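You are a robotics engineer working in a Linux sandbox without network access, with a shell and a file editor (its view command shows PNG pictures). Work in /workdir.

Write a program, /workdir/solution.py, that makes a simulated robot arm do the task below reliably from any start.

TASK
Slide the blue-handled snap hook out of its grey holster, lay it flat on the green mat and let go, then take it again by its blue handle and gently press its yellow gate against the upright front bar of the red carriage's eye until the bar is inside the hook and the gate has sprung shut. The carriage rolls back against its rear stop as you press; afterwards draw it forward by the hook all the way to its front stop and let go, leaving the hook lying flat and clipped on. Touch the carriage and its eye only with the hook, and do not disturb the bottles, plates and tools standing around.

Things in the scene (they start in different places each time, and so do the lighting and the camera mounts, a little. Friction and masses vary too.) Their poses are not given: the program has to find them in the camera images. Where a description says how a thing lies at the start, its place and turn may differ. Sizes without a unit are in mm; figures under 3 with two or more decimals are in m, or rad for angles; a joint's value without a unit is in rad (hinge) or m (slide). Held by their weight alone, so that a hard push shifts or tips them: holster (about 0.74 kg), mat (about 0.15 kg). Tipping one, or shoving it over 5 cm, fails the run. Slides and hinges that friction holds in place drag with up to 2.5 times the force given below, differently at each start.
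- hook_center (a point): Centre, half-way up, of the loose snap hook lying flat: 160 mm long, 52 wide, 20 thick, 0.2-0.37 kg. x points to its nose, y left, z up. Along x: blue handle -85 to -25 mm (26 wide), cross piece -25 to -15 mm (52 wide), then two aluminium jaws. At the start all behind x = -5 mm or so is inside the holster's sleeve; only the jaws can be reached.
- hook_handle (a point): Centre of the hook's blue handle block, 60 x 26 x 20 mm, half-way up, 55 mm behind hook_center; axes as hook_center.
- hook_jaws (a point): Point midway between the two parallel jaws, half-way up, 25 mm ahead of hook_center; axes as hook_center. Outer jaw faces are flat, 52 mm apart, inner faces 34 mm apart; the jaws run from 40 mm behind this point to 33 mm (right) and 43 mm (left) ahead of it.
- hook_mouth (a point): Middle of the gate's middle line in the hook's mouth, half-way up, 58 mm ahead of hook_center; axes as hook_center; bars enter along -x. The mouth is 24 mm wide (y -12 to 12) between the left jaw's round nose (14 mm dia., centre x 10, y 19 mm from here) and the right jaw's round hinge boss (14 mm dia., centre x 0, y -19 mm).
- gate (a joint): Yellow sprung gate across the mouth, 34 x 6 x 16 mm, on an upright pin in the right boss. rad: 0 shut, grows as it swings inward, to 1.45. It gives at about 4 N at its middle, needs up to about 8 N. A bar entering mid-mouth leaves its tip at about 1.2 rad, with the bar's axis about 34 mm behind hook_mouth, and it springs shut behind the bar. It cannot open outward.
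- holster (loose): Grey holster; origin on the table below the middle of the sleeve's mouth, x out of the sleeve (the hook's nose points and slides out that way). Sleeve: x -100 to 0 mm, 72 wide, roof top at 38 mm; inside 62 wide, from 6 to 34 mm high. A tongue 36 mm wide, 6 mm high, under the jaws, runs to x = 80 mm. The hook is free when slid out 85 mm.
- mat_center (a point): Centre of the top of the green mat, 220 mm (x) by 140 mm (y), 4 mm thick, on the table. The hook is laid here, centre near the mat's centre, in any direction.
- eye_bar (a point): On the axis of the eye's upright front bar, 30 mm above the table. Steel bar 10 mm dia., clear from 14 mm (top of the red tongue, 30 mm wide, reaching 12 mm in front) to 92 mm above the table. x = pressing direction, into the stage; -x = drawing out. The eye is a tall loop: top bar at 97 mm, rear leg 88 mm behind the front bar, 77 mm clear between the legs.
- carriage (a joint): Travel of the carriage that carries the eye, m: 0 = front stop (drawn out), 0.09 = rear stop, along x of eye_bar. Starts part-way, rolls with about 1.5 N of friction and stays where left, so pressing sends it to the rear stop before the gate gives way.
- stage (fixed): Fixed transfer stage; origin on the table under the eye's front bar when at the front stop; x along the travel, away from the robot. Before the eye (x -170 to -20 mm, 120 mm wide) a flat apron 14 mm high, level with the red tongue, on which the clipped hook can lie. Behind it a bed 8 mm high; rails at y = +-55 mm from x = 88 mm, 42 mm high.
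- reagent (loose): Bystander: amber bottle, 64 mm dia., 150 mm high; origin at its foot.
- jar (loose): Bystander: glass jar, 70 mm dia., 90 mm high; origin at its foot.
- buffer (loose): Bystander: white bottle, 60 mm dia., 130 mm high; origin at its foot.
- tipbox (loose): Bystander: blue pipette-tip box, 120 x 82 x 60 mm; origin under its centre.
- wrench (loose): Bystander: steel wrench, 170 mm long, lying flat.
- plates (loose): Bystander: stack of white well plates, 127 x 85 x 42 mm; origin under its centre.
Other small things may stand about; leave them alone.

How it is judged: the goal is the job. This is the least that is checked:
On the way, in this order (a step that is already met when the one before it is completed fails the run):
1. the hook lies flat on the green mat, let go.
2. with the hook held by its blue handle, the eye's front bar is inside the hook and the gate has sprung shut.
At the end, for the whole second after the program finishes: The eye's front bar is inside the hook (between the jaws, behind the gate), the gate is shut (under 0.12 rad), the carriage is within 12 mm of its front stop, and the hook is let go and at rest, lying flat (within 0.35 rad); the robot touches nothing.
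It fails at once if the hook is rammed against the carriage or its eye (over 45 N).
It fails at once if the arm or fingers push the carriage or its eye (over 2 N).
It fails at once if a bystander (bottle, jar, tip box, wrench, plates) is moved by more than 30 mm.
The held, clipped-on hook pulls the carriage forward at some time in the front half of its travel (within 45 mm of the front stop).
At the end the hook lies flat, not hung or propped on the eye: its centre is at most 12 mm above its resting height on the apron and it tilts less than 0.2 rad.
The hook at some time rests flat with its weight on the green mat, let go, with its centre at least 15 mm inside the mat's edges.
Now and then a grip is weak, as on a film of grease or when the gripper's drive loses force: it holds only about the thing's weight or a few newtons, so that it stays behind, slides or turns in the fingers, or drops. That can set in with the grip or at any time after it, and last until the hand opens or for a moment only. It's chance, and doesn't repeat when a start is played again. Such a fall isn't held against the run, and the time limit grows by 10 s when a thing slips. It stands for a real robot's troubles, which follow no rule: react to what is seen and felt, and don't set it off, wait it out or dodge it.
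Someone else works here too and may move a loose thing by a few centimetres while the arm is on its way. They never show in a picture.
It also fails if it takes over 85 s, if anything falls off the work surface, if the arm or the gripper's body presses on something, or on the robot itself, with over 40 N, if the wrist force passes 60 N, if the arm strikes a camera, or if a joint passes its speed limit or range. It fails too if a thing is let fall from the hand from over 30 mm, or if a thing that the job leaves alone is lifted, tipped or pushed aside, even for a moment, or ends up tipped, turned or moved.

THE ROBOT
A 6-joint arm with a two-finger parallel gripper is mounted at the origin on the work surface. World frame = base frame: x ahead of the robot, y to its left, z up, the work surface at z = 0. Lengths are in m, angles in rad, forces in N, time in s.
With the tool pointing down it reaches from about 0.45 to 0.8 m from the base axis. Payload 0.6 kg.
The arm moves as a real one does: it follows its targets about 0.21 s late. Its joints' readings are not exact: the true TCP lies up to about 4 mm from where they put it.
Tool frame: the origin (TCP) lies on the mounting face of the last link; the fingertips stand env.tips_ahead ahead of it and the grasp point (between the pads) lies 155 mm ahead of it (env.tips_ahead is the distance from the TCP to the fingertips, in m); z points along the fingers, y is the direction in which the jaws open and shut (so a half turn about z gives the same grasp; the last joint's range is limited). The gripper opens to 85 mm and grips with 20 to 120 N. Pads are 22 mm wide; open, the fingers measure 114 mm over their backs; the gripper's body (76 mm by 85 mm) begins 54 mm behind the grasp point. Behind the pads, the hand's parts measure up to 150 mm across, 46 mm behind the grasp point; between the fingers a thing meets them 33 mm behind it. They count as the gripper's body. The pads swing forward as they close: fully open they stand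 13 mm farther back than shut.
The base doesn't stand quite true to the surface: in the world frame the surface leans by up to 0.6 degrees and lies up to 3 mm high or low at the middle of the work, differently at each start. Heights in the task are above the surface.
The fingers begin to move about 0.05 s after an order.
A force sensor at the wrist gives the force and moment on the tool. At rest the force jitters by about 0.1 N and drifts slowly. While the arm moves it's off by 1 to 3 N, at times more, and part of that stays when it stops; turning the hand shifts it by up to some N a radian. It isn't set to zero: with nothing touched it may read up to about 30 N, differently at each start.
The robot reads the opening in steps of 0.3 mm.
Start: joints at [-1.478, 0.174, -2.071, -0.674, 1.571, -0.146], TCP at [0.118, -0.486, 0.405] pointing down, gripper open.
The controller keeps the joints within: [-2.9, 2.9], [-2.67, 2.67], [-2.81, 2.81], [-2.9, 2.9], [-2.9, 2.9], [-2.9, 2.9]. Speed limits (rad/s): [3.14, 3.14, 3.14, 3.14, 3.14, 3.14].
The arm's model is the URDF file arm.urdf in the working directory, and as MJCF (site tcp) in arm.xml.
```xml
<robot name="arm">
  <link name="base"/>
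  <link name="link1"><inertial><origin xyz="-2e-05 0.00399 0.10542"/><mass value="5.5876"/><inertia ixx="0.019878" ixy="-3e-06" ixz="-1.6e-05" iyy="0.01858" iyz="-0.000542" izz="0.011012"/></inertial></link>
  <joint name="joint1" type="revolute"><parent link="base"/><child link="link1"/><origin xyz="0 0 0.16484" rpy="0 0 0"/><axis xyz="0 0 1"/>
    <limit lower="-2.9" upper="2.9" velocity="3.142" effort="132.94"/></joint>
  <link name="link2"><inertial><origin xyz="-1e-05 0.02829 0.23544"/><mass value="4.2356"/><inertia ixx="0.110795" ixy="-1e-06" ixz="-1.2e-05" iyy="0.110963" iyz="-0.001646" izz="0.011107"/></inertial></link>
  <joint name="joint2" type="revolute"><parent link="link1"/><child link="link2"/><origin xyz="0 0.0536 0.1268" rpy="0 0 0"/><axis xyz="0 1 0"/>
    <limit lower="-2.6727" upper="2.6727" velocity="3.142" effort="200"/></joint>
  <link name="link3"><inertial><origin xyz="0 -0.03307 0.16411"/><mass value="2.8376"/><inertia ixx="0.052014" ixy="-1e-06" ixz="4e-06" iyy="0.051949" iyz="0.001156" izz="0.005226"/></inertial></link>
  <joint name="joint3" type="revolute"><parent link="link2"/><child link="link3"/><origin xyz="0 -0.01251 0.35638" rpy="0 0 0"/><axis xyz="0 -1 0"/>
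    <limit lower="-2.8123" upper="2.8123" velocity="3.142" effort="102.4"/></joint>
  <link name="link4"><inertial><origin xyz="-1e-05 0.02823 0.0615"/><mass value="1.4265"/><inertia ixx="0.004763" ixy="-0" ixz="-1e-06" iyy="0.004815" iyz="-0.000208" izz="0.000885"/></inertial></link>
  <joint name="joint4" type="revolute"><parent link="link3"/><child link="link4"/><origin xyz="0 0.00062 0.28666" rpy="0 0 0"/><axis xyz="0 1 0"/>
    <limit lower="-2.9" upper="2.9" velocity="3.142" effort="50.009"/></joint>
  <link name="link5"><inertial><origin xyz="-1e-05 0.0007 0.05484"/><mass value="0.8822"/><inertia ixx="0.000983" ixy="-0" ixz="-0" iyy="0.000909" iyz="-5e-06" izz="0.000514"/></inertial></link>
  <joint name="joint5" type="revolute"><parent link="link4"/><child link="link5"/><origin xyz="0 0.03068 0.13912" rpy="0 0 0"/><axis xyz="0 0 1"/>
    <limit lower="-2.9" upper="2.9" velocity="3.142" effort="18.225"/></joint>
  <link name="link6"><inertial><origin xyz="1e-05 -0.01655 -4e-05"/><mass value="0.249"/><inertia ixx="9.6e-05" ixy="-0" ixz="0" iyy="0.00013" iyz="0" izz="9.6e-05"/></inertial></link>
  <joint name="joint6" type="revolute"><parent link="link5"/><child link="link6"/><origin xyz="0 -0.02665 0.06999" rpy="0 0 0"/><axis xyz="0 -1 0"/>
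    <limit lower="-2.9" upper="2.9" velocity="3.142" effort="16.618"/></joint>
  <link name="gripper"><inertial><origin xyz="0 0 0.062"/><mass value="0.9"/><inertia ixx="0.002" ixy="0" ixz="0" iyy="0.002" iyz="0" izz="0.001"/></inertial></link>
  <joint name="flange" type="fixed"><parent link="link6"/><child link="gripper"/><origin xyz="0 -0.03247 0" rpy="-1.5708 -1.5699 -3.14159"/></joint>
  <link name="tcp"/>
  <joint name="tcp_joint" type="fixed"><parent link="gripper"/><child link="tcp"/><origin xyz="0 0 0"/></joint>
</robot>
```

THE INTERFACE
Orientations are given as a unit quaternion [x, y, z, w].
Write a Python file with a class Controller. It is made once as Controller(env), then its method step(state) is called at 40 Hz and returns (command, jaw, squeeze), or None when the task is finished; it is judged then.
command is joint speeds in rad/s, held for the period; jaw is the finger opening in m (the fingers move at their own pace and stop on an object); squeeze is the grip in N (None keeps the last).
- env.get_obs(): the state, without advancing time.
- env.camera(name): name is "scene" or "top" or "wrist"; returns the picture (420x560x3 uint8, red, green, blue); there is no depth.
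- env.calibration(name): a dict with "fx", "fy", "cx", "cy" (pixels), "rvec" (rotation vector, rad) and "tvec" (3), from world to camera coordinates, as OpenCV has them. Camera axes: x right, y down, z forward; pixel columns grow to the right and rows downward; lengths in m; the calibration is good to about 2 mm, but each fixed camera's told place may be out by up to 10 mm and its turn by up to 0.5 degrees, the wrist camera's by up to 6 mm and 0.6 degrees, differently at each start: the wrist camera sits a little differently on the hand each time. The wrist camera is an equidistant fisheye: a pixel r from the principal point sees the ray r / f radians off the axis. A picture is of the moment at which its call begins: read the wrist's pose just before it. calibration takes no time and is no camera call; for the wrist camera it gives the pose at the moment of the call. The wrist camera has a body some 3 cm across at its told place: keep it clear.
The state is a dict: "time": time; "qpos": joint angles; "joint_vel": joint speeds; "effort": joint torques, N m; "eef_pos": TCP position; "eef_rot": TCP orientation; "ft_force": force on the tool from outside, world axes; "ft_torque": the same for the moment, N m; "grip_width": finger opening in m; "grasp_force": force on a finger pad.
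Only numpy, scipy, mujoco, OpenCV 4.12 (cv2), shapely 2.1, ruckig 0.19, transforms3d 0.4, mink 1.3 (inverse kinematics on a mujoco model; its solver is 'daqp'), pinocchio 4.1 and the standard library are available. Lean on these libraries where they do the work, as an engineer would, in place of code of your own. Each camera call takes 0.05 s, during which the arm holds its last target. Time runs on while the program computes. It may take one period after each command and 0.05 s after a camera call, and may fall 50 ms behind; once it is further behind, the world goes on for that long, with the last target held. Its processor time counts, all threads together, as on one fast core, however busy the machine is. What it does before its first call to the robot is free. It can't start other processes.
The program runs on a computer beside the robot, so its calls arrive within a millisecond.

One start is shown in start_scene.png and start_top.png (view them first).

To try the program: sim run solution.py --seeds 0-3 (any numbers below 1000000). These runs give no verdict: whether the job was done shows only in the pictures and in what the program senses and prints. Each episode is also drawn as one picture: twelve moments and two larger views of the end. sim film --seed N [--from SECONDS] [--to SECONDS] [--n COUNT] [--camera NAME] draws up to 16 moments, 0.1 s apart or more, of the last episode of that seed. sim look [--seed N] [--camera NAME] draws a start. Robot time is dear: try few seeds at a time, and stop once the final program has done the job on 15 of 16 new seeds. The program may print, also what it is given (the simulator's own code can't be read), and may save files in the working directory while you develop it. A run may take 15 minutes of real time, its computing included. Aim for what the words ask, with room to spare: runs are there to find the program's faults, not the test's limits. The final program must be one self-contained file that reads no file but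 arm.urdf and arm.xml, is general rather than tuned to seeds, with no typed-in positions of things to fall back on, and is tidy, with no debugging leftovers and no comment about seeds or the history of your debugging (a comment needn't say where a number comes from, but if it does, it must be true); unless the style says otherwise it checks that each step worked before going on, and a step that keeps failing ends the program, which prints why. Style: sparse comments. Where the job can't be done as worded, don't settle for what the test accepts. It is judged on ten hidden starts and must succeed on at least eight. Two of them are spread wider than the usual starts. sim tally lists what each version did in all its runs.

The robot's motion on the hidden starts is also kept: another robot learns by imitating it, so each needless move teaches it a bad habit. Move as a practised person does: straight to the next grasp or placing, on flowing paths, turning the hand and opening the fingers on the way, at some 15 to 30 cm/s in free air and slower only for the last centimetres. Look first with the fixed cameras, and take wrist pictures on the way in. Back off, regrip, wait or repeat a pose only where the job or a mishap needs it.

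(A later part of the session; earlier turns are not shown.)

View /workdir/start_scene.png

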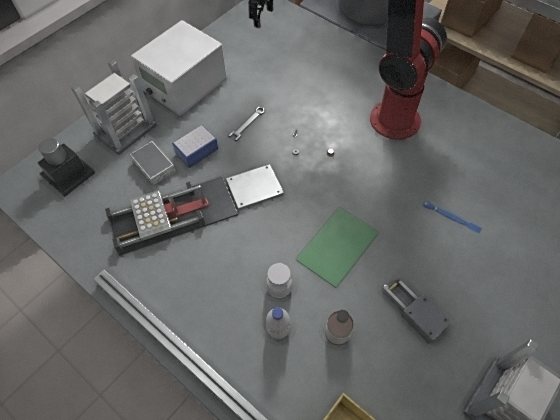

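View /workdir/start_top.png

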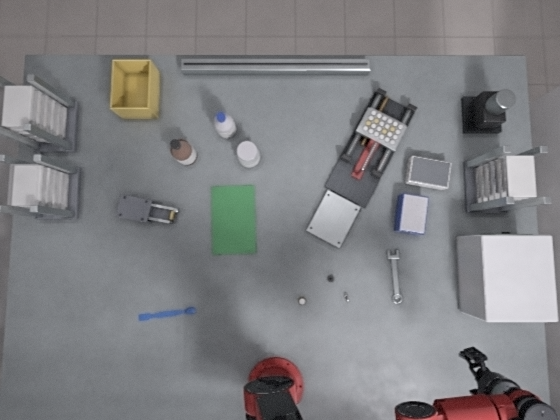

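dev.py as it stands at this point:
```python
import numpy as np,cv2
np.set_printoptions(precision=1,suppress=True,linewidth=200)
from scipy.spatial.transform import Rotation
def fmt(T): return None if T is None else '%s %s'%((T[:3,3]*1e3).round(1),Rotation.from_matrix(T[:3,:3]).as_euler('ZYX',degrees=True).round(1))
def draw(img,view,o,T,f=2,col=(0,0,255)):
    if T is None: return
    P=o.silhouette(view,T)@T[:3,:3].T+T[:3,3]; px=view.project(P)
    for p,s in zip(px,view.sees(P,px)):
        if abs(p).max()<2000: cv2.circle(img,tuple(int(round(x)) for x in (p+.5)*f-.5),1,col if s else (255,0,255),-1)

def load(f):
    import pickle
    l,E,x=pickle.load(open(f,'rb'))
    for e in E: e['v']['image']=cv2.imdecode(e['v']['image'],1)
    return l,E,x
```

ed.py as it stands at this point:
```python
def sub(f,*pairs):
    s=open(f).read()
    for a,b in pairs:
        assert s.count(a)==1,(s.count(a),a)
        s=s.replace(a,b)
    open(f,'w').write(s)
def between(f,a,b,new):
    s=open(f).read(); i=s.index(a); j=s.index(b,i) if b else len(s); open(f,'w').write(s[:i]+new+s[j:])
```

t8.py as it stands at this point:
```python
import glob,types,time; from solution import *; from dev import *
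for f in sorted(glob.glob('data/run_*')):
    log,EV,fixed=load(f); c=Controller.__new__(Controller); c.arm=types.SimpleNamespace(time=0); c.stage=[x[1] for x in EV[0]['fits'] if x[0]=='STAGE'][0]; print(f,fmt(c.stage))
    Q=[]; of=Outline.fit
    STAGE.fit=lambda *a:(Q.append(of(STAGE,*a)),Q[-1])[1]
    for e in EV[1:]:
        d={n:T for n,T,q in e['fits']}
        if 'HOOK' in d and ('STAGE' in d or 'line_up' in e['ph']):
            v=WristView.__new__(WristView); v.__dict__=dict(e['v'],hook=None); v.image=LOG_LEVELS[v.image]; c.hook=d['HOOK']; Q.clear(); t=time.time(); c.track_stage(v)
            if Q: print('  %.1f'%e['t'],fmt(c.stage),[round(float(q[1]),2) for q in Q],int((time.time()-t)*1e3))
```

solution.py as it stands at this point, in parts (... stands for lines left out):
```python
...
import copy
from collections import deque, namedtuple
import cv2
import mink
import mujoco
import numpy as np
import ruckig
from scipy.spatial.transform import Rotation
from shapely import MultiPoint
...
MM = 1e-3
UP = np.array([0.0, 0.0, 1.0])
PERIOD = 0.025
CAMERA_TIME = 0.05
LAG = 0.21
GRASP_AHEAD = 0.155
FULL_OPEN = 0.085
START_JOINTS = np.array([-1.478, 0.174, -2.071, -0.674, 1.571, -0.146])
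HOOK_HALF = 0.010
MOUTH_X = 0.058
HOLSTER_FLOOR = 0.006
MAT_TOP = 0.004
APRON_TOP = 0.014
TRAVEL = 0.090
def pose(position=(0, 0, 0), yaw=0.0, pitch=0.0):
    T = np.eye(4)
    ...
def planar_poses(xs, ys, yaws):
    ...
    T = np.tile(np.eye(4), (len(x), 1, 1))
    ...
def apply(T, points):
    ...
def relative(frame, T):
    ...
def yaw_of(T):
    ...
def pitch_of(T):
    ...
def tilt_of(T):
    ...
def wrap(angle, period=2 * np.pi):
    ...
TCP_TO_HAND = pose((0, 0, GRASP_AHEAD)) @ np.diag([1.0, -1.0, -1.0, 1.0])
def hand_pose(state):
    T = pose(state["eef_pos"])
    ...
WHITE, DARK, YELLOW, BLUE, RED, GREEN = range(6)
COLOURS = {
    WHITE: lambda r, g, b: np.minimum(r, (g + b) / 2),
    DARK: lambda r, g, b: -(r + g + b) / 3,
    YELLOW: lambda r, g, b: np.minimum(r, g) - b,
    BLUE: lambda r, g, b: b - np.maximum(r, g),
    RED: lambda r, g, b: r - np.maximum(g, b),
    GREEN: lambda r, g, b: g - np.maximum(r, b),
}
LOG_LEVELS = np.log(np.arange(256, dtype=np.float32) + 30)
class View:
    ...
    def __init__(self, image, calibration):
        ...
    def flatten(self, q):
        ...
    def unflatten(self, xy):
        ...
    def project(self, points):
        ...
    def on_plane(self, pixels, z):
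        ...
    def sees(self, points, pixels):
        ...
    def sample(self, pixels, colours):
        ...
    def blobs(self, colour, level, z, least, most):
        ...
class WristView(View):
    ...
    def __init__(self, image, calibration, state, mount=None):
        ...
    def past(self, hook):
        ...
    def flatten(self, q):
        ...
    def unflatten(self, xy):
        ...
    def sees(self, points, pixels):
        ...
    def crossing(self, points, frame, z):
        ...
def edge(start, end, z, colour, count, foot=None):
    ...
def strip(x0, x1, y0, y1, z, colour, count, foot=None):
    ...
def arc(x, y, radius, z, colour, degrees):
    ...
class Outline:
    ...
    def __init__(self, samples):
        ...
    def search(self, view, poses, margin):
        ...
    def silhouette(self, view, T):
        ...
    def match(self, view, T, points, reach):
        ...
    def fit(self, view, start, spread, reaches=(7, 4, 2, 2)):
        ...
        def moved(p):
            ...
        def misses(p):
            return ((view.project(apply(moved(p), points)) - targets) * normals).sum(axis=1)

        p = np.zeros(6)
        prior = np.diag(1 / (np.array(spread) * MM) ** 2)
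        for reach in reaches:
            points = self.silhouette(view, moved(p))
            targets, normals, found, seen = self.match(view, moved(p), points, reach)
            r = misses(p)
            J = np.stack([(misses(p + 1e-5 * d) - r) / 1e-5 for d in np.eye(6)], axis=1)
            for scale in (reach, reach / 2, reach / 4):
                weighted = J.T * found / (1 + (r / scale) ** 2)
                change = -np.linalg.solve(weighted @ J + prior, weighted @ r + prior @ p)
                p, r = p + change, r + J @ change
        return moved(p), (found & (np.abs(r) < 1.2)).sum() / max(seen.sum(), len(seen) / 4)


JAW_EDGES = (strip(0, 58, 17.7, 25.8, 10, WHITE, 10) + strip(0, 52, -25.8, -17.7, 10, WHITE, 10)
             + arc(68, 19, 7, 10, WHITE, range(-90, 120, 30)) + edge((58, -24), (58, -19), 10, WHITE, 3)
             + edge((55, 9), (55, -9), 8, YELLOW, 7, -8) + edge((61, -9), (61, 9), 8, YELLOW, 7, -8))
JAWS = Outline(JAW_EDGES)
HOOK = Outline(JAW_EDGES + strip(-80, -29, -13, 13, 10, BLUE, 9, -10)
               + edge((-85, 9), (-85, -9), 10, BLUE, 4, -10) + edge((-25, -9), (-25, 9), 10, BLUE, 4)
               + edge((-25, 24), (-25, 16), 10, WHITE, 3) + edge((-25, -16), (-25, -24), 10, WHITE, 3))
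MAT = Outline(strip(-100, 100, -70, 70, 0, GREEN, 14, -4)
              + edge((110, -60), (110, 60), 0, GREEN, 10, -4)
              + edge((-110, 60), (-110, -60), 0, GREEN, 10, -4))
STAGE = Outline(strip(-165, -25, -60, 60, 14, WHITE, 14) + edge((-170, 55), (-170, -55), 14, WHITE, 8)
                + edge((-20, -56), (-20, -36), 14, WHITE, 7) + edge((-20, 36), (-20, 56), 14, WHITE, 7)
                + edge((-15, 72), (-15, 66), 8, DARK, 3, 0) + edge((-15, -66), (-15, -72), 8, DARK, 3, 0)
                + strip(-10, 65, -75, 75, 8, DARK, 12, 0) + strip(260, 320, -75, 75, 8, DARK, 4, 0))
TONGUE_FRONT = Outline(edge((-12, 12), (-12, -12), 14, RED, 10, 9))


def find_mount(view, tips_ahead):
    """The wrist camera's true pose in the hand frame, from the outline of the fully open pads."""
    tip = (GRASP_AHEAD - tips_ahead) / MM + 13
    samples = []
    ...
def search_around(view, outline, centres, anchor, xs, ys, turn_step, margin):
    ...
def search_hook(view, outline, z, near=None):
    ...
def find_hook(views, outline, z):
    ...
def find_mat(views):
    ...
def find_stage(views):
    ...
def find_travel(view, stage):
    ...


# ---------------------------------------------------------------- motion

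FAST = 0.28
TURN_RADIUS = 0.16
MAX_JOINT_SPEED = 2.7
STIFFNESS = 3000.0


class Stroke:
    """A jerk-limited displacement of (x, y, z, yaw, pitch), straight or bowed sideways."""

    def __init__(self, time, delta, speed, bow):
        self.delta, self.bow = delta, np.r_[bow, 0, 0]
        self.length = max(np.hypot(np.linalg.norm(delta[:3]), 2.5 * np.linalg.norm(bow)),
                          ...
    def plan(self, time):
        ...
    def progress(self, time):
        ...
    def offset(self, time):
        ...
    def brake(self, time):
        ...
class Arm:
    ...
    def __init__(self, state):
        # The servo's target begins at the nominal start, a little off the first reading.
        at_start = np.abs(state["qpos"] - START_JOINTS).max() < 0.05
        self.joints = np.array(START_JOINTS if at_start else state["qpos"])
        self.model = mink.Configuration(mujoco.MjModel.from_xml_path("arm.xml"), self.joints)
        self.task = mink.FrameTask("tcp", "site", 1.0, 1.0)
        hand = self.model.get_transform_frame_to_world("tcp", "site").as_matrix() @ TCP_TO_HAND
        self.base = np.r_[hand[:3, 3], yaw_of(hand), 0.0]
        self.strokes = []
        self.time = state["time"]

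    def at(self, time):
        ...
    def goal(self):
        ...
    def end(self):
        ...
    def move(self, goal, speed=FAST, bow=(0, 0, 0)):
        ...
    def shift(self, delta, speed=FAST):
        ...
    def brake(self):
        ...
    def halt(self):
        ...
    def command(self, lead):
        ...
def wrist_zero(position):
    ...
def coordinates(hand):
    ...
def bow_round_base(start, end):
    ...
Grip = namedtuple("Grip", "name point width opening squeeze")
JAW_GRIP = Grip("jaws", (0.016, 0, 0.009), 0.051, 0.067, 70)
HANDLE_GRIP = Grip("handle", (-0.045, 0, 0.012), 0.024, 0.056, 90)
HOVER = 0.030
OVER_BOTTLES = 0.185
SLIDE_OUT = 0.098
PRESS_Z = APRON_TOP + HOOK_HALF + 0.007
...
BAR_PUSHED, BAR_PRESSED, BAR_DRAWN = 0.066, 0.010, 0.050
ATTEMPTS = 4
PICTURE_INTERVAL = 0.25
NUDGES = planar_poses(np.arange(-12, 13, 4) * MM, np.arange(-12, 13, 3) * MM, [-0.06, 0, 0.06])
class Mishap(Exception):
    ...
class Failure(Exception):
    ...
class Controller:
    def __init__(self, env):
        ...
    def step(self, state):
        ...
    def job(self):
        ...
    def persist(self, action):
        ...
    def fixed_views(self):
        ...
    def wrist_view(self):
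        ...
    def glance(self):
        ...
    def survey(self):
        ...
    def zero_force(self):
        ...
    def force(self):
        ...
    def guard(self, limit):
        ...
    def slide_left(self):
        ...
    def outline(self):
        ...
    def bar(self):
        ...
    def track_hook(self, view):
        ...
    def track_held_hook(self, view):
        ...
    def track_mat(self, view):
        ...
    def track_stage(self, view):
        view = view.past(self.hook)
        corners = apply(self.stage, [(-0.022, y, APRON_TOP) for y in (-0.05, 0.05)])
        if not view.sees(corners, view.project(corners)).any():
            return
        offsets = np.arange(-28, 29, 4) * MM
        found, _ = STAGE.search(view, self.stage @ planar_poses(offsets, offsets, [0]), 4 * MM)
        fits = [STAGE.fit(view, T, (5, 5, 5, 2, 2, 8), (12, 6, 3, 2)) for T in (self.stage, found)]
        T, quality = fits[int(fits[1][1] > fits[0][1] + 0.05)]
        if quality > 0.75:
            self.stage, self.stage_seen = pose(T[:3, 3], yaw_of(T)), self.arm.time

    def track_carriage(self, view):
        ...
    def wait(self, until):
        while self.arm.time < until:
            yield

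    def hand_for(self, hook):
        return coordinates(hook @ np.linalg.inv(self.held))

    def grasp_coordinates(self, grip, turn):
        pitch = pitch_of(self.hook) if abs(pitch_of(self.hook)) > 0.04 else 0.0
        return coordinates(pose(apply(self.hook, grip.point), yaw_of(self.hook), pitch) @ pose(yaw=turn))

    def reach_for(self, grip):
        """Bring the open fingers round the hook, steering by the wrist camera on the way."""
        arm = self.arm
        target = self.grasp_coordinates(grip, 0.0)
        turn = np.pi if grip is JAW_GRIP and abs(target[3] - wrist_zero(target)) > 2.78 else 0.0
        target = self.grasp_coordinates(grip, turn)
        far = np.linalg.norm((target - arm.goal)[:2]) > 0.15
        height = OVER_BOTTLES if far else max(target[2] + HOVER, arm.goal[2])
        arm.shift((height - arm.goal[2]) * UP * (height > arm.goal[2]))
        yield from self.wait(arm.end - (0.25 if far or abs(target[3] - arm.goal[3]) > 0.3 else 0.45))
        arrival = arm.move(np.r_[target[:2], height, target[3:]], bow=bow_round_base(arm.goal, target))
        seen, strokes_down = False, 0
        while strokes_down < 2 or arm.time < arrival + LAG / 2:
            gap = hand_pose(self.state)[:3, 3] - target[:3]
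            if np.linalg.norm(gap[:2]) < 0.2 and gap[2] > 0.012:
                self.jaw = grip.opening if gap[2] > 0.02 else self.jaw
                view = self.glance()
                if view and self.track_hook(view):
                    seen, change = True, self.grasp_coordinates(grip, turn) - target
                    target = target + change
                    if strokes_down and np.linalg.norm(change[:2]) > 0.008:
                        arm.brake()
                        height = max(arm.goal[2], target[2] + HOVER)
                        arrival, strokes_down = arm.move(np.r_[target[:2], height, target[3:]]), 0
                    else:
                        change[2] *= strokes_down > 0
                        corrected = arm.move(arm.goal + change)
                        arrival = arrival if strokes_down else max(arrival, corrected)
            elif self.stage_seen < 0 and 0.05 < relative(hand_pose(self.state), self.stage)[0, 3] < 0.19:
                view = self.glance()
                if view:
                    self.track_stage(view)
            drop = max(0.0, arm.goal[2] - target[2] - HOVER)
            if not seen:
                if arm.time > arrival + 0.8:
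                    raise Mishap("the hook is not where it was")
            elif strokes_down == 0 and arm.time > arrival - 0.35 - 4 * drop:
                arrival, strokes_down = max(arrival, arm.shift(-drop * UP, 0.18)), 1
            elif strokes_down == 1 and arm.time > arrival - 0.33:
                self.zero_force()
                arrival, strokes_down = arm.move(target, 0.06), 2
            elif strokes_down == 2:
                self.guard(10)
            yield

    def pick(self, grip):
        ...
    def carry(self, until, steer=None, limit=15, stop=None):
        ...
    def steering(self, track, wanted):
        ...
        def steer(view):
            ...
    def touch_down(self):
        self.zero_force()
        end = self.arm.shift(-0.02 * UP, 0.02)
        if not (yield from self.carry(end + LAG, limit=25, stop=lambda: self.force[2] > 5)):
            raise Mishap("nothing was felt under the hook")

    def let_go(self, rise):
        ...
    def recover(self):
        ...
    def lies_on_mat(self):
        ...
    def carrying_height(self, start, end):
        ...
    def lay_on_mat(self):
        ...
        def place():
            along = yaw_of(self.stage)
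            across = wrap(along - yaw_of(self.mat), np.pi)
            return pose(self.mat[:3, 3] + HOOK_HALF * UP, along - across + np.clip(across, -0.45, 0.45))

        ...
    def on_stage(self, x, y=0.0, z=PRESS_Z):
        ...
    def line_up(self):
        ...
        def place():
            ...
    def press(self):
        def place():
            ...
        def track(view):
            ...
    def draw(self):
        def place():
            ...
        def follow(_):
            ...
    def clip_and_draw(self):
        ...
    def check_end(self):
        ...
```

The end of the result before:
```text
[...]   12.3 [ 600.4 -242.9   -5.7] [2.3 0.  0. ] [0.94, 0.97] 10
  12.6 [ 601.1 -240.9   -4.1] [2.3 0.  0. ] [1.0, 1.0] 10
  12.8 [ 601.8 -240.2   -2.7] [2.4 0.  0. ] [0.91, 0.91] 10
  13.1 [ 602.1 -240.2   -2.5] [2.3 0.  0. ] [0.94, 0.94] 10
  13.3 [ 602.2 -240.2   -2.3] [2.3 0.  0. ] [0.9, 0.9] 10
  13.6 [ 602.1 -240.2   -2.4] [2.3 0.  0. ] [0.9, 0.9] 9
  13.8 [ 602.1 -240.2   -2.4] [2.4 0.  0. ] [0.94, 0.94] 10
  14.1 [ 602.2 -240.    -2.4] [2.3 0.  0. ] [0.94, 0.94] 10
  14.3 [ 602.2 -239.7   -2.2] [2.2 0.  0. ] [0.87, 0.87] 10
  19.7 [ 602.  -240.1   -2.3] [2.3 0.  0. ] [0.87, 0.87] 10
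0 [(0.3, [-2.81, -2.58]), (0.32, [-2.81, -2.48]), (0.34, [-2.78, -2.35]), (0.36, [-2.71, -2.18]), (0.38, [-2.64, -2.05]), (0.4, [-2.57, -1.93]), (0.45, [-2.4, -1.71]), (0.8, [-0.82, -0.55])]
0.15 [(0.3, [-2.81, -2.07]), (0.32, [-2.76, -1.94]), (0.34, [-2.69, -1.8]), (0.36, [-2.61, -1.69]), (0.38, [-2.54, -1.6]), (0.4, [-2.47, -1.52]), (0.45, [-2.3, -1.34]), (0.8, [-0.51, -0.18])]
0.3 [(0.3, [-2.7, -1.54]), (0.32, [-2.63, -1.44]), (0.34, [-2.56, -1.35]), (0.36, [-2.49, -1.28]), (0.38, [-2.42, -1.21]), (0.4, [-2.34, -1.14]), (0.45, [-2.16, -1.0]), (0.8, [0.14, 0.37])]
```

```bash
cd /workdir; cat > t9.py <<'E'
from solution import *; from dev import *
O=[]
for f,ts,T in (('346',(12.4,13.4,26.4),pose((.5227,-.1973,-.0063),np.radians(20.2))),('78',(13.3,14.1,14.8),pose((.525,-.1034,-.0026),np.radians(32.4)))):
    log,EV,fixed=load(f'data/run_{f}.pkl'); o=[]
    for t in ts:
        e=min(EV,key=lambda e:abs(e['t']-t)); v=WristView.__new__(WristView); v.__dict__=dict(e['v'],hook=[x[1] for x in e['fits'] if x[0]=='HOOK'][0])
        im=cv2.resize(v.image[...,::-1],None,fx=2,fy=2,interpolation=cv2.INTER_CUBIC); draw(im,v,STAGE,T,2); o.append(im[:640,220:1120])
    O.append(np.vstack(o))
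cv2.imwrite('z.png',np.hstack(O))
E
python3 t9.py
```

View /workdir/z.png

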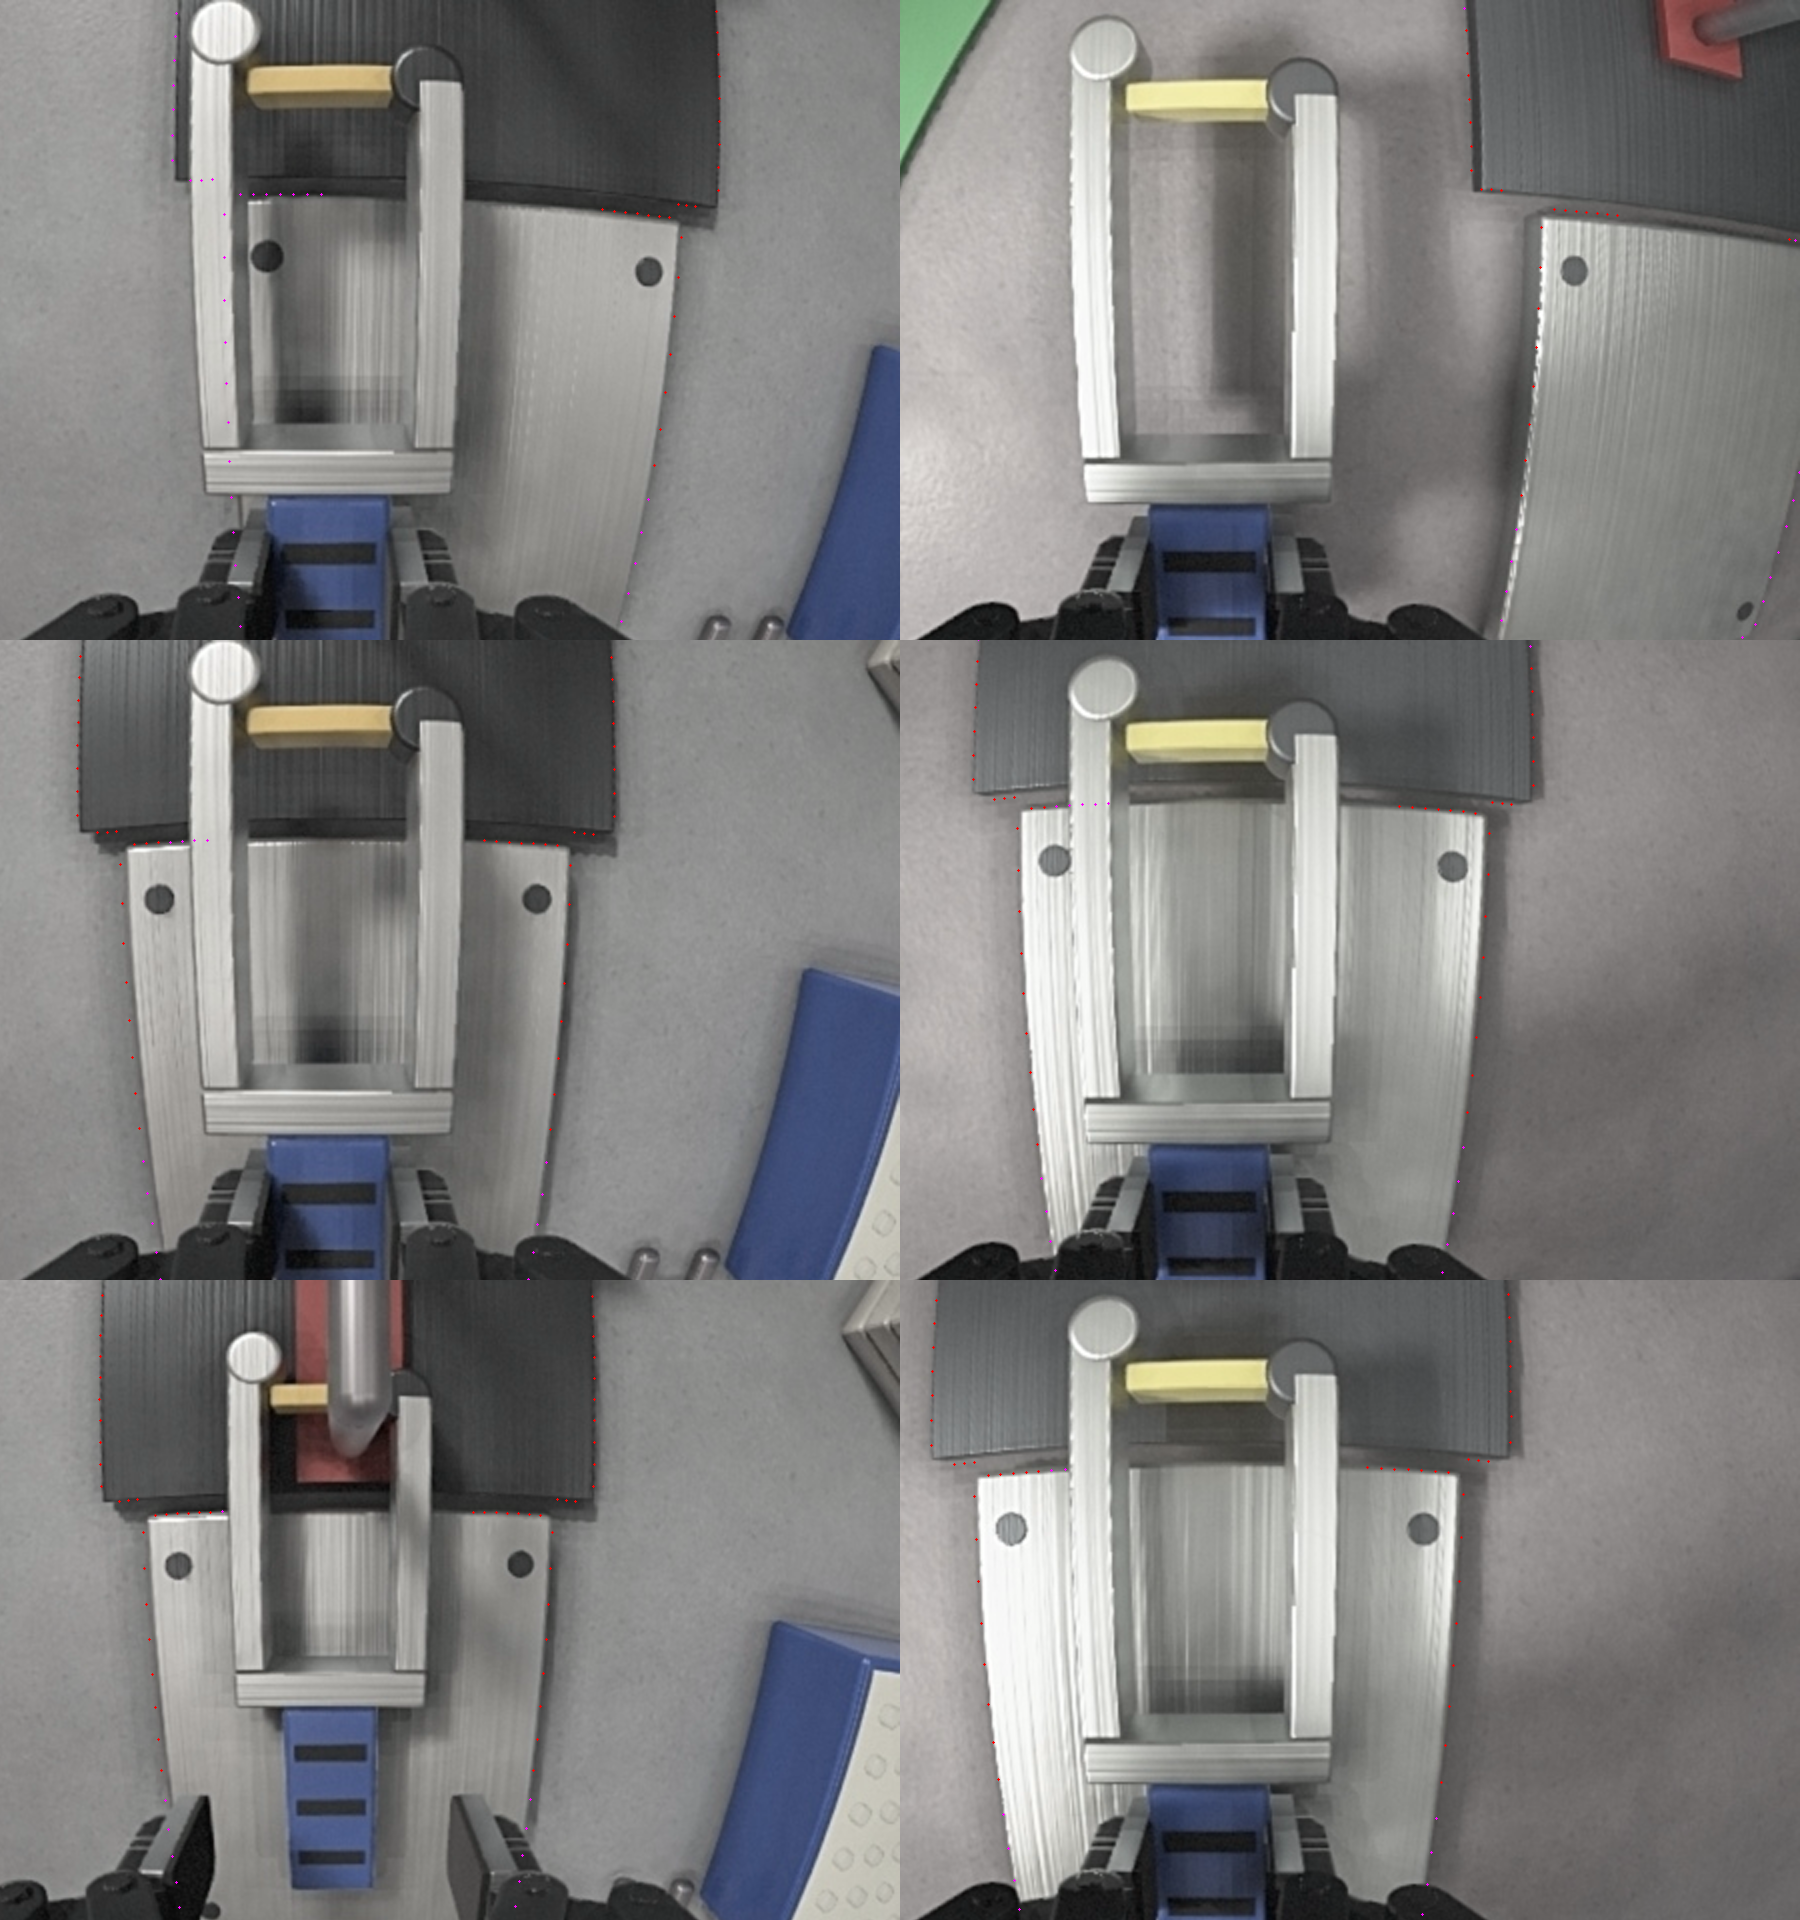

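```bash
cd /workdir; python3 - <<'E'
from ed import *
between('part1.py','STAGE = Outline','TONGUE_FRONT = ','''STAGE = Outline(strip(-165, -25, -59.3, 59.3, 14, WHITE, 14) + edge((-169.3, 55), (-169.3, -55), 14, WHITE, 8)
                + edge((-20.7, -56), (-20.7, -36), 14, WHITE, 8) + edge((-20.7, 36), (-20.7, 56), 14, WHITE, 8)
                + strip(-10, 65, -75, 75, 8, DARK, 12, 0) + strip(260, 320, -75, 75, 8, DARK, 4, 0))
''')
sub('part2.py',("for y in (-0.05, 0.05)])\n        if not view.sees(corners, view.project(corners)).any():","for y in (-0.07, -0.054, 0.054, 0.07)])\n        if not view.sees(corners, view.project(corners)).all():"),
("if quality > 0.75:","if quality > 0.7:"),
('''        pitch = pitch_of(self.hook) if abs(pitch_of(self.hook)) > 0.04 else 0.0
        return coordinates(pose(apply(self.hook, grip.point), yaw_of(self.hook), pitch) @ pose(yaw=turn))
''','''        pitch = pitch_of(self.hook) if abs(pitch_of(self.hook)) > 0.05 else 0.0
        return coordinates(pose(apply(self.hook, grip.point), yaw_of(self.hook), pitch) @ attitude)

    def attitude(self, grip):
        """The hand's attitude to the hook, chosen to keep the last joint and the elbow off their stops."""
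        if grip is JAW_GRIP:
            hand = self.grasp_coordinates(grip, pose())
            return pose(yaw=np.pi * (abs(hand[3] - wrist_zero(hand)) > 2.7))
        nearest = min(np.linalg.norm(apply(T, point)[:2])
                      for T, point in ((self.hook, grip.point), (self.stage, (-0.13, 0, 0))))
        lean = np.clip((ELBOW_REACH - nearest) / 0.19, 0, 0.35)
        return pose(0.008 * lean * UP, pitch=lean)
'''),("def grasp_coordinates(self, grip, turn)","def grasp_coordinates(self, grip, attitude)"),
('''        target = self.grasp_coordinates(grip, 0.0)
        turn = np.pi if grip is JAW_GRIP and abs(target[3] - wrist_zero(target)) > 2.78 else 0.0
        target = self.grasp_coordinates(grip, turn)
''','''        attitude = self.attitude(grip)
        target = self.grasp_coordinates(grip, attitude)
'''),("self.grasp_coordinates(grip, turn) - target","self.grasp_coordinates(grip, attitude) - target"),
("STIFFNESS = 3000.0\n","STIFFNESS = 3000.0\nELBOW_REACH = 0.375  # an upright hand nearer to the base than this folds the elbow too far\n"),
('''        self.model = mink.Configuration(mujoco.MjModel.from_xml_path("arm.xml"), self.joints)
''','''        model = mujoco.MjModel.from_xml_path("arm.xml")
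        model.jnt_range[:] *= 0.985
        self.model = mink.Configuration(model, self.joints)
'''),
('''            return pose(self.mat[:3, 3] + HOOK_HALF * UP, along - across + np.clip(across, -0.45, 0.45))
''','''            outward = np.clip(ELBOW_REACH + 0.03 - np.linalg.norm(self.mat[:2, 3]), 0, 0.025)
            yaw = along - across + np.clip(across, -0.45, 0.45)
            return pose(self.mat[:3, 3], yaw) @ pose((outward, 0, HOOK_HALF))
'''),
("end = self.arm.shift(-0.02 * UP, 0.02)","end = self.arm.shift(-0.025 * UP, 0.02)"))
E
cat part1.py part2.py > solution.py; python3 t8.py
```

```text
data/run_346.pkl [ 525.9 -203.1   -0. ] [21.2 -0.   0. ]
  12.7 [ 523.4 -197.7   -6.9] [20.5  0.   0. ] [0.9, 0.88] 10
  12.9 [ 523.6 -197.6   -7. ] [20.4  0.   0. ] [0.88, 0.88] 9
  13.2 [ 523.5 -197.6   -6.7] [20.3  0.   0. ] [0.8, 0.8] 9
  13.4 [ 523.2 -197.6   -6.6] [20.4  0.   0. ] [0.82, 0.82] 9
  13.7 [ 523.3 -197.4   -6.4] [20.5  0.   0. ] [0.81, 0.81] 9
  13.9 [ 523.2 -197.1   -6.2] [20.3  0.   0. ] [0.88, 0.88] 9
  14.2 [ 523.4 -196.8   -6. ] [20.3  0.   0. ] [0.9, 0.9] 9
  26.4 [ 523.5 -197.4   -6.8] [20.3  0.   0. ] [0.82, 0.82] 9
data/run_479.pkl [ 604.8 -186.4   -0. ] [27.8 -0.   0. ]
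  14.1 [ 611.6 -189.6   -0.9] [27.4  0.   0. ] [1.0, 1.0] 9
  14.3 [ 611.5 -189.7   -0.7] [27.4  0.   0. ] [1.0, 1.0] 10
  14.6 [ 611.7 -189.6   -0.7] [27.3  0.   0. ] [1.0, 1.0] 10
  14.8 [ 611.6 -189.6   -0.8] [27.4  0.   0. ] [1.0, 1.0] 10
  15.1 [ 611.2 -189.6   -0.8] [27.3  0.   0. ] [0.98, 0.98] 10
  15.3 [ 611.5 -189.1   -0.9] [27.4  0.   0. ] [1.0, 1.0] 10
  21.1 [ 611.1 -189.4   -0.7] [27.3  0.   0. ] [0.98, 0.98] 10
data/run_480.pkl [ 567.9 -198.3    0. ] [-18.8   0.   -0. ]
  12.0 [ 555.5 -201.    -5.3] [-19.3   0.    0. ] [0.59, 0.95] 11
  12.2 [ 555.1 -200.8   -5.2] [-19.3   0.    0. ] [1.0, 1.0] 10
  12.5 [ 555.3 -200.8   -5.2] [-19.2   0.    0. ] [1.0, 1.0] 13
  12.7 [ 555.3 -200.8   -5.4] [-19.2   0.    0. ] [1.0, 1.0] 10
  13.0 [ 555.5 -200.6   -5.5] [-19.1   0.    0. ] [0.98, 0.98] 11
  13.2 [ 555.8 -200.5   -5.1] [-19.1   0.    0. ] [0.98, 0.98] 11
  13.5 [ 556.  -200.4   -4.7] [-19.1   0.    0. ] [0.96, 0.96] 10
  19.4 [ 555.6 -200.7   -4.9] [-19.3   0.    0. ] [0.95, 0.95] 11
data/run_494.pkl [ 597.5 -127.4   -0. ] [ 3.1  0.  -0. ]
  12.8 [ 596.8 -130.    -5.9] [3. 0. 0.] [1.0, 1.0] 11
  13.1 [ 597.  -130.    -5.9] [2.9 0.  0. ] [1.0, 1.0] 10
data/run_78.pkl [519.7 -87.5  -0. ] [33. -0. -0.]
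  13.8 [ 525.3 -103.6   -1. ] [31.9  0.   0. ] [0.37, 0.76] 13
  14.1 [ 525.3 -103.2   -2.7] [32.3  0.   0. ] [0.92, 0.92] 10
  14.3 [ 525.4 -103.2   -2.5] [32.3  0.   0. ] [0.91, 0.91] 11
  14.6 [ 525.3 -103.1   -2.6] [32.4  0.   0. ] [0.88, 0.88] 12
  14.8 [ 525.9 -104.6    1. ] [32.4  0.   0. ] [0.84, 0.84] 11
  15.1 [ 526.2 -104.2    0.8] [32.5  0.   0. ] [0.86, 0.86] 10
  15.3 [ 526.5 -103.7    1. ] [32.6  0.   0. ] [0.87, 0.87] 11
  21.3 [ 525.3 -102.9   -2. ] [32.3  0.   0. ] [0.93, 0.93] 10
data/run_819.pkl [ 602.8 -242.7    0. ] [ 3.4 -0.  -0. ]
  13.1 [ 602.7 -240.2   -2. ] [2.4 0.  0. ] [1.0, 1.0] 11
  13.3 [ 602.7 -240.2   -2. ] [2.3 0.  0. ] [1.0, 1.0] 11
  13.6 [ 602.8 -240.2   -2. ] [2.3 0.  0. ] [1.0, 1.0] 11
  13.8 [ 602.8 -240.1   -2. ] [2.4 0.  0. ] [1.0, 1.0] 11
  14.1 [ 602.8 -240.    -2.1] [2.4 0.  0. ] [0.91, 0.91] 12
  14.3 [ 602.8 -239.7   -2.1] [2.3 0.  0. ] [0.93, 0.93] 10
  19.7 [ 602.7 -240.2   -1.9] [2.3 0.  0. ] [0.95, 0.95] 10
```

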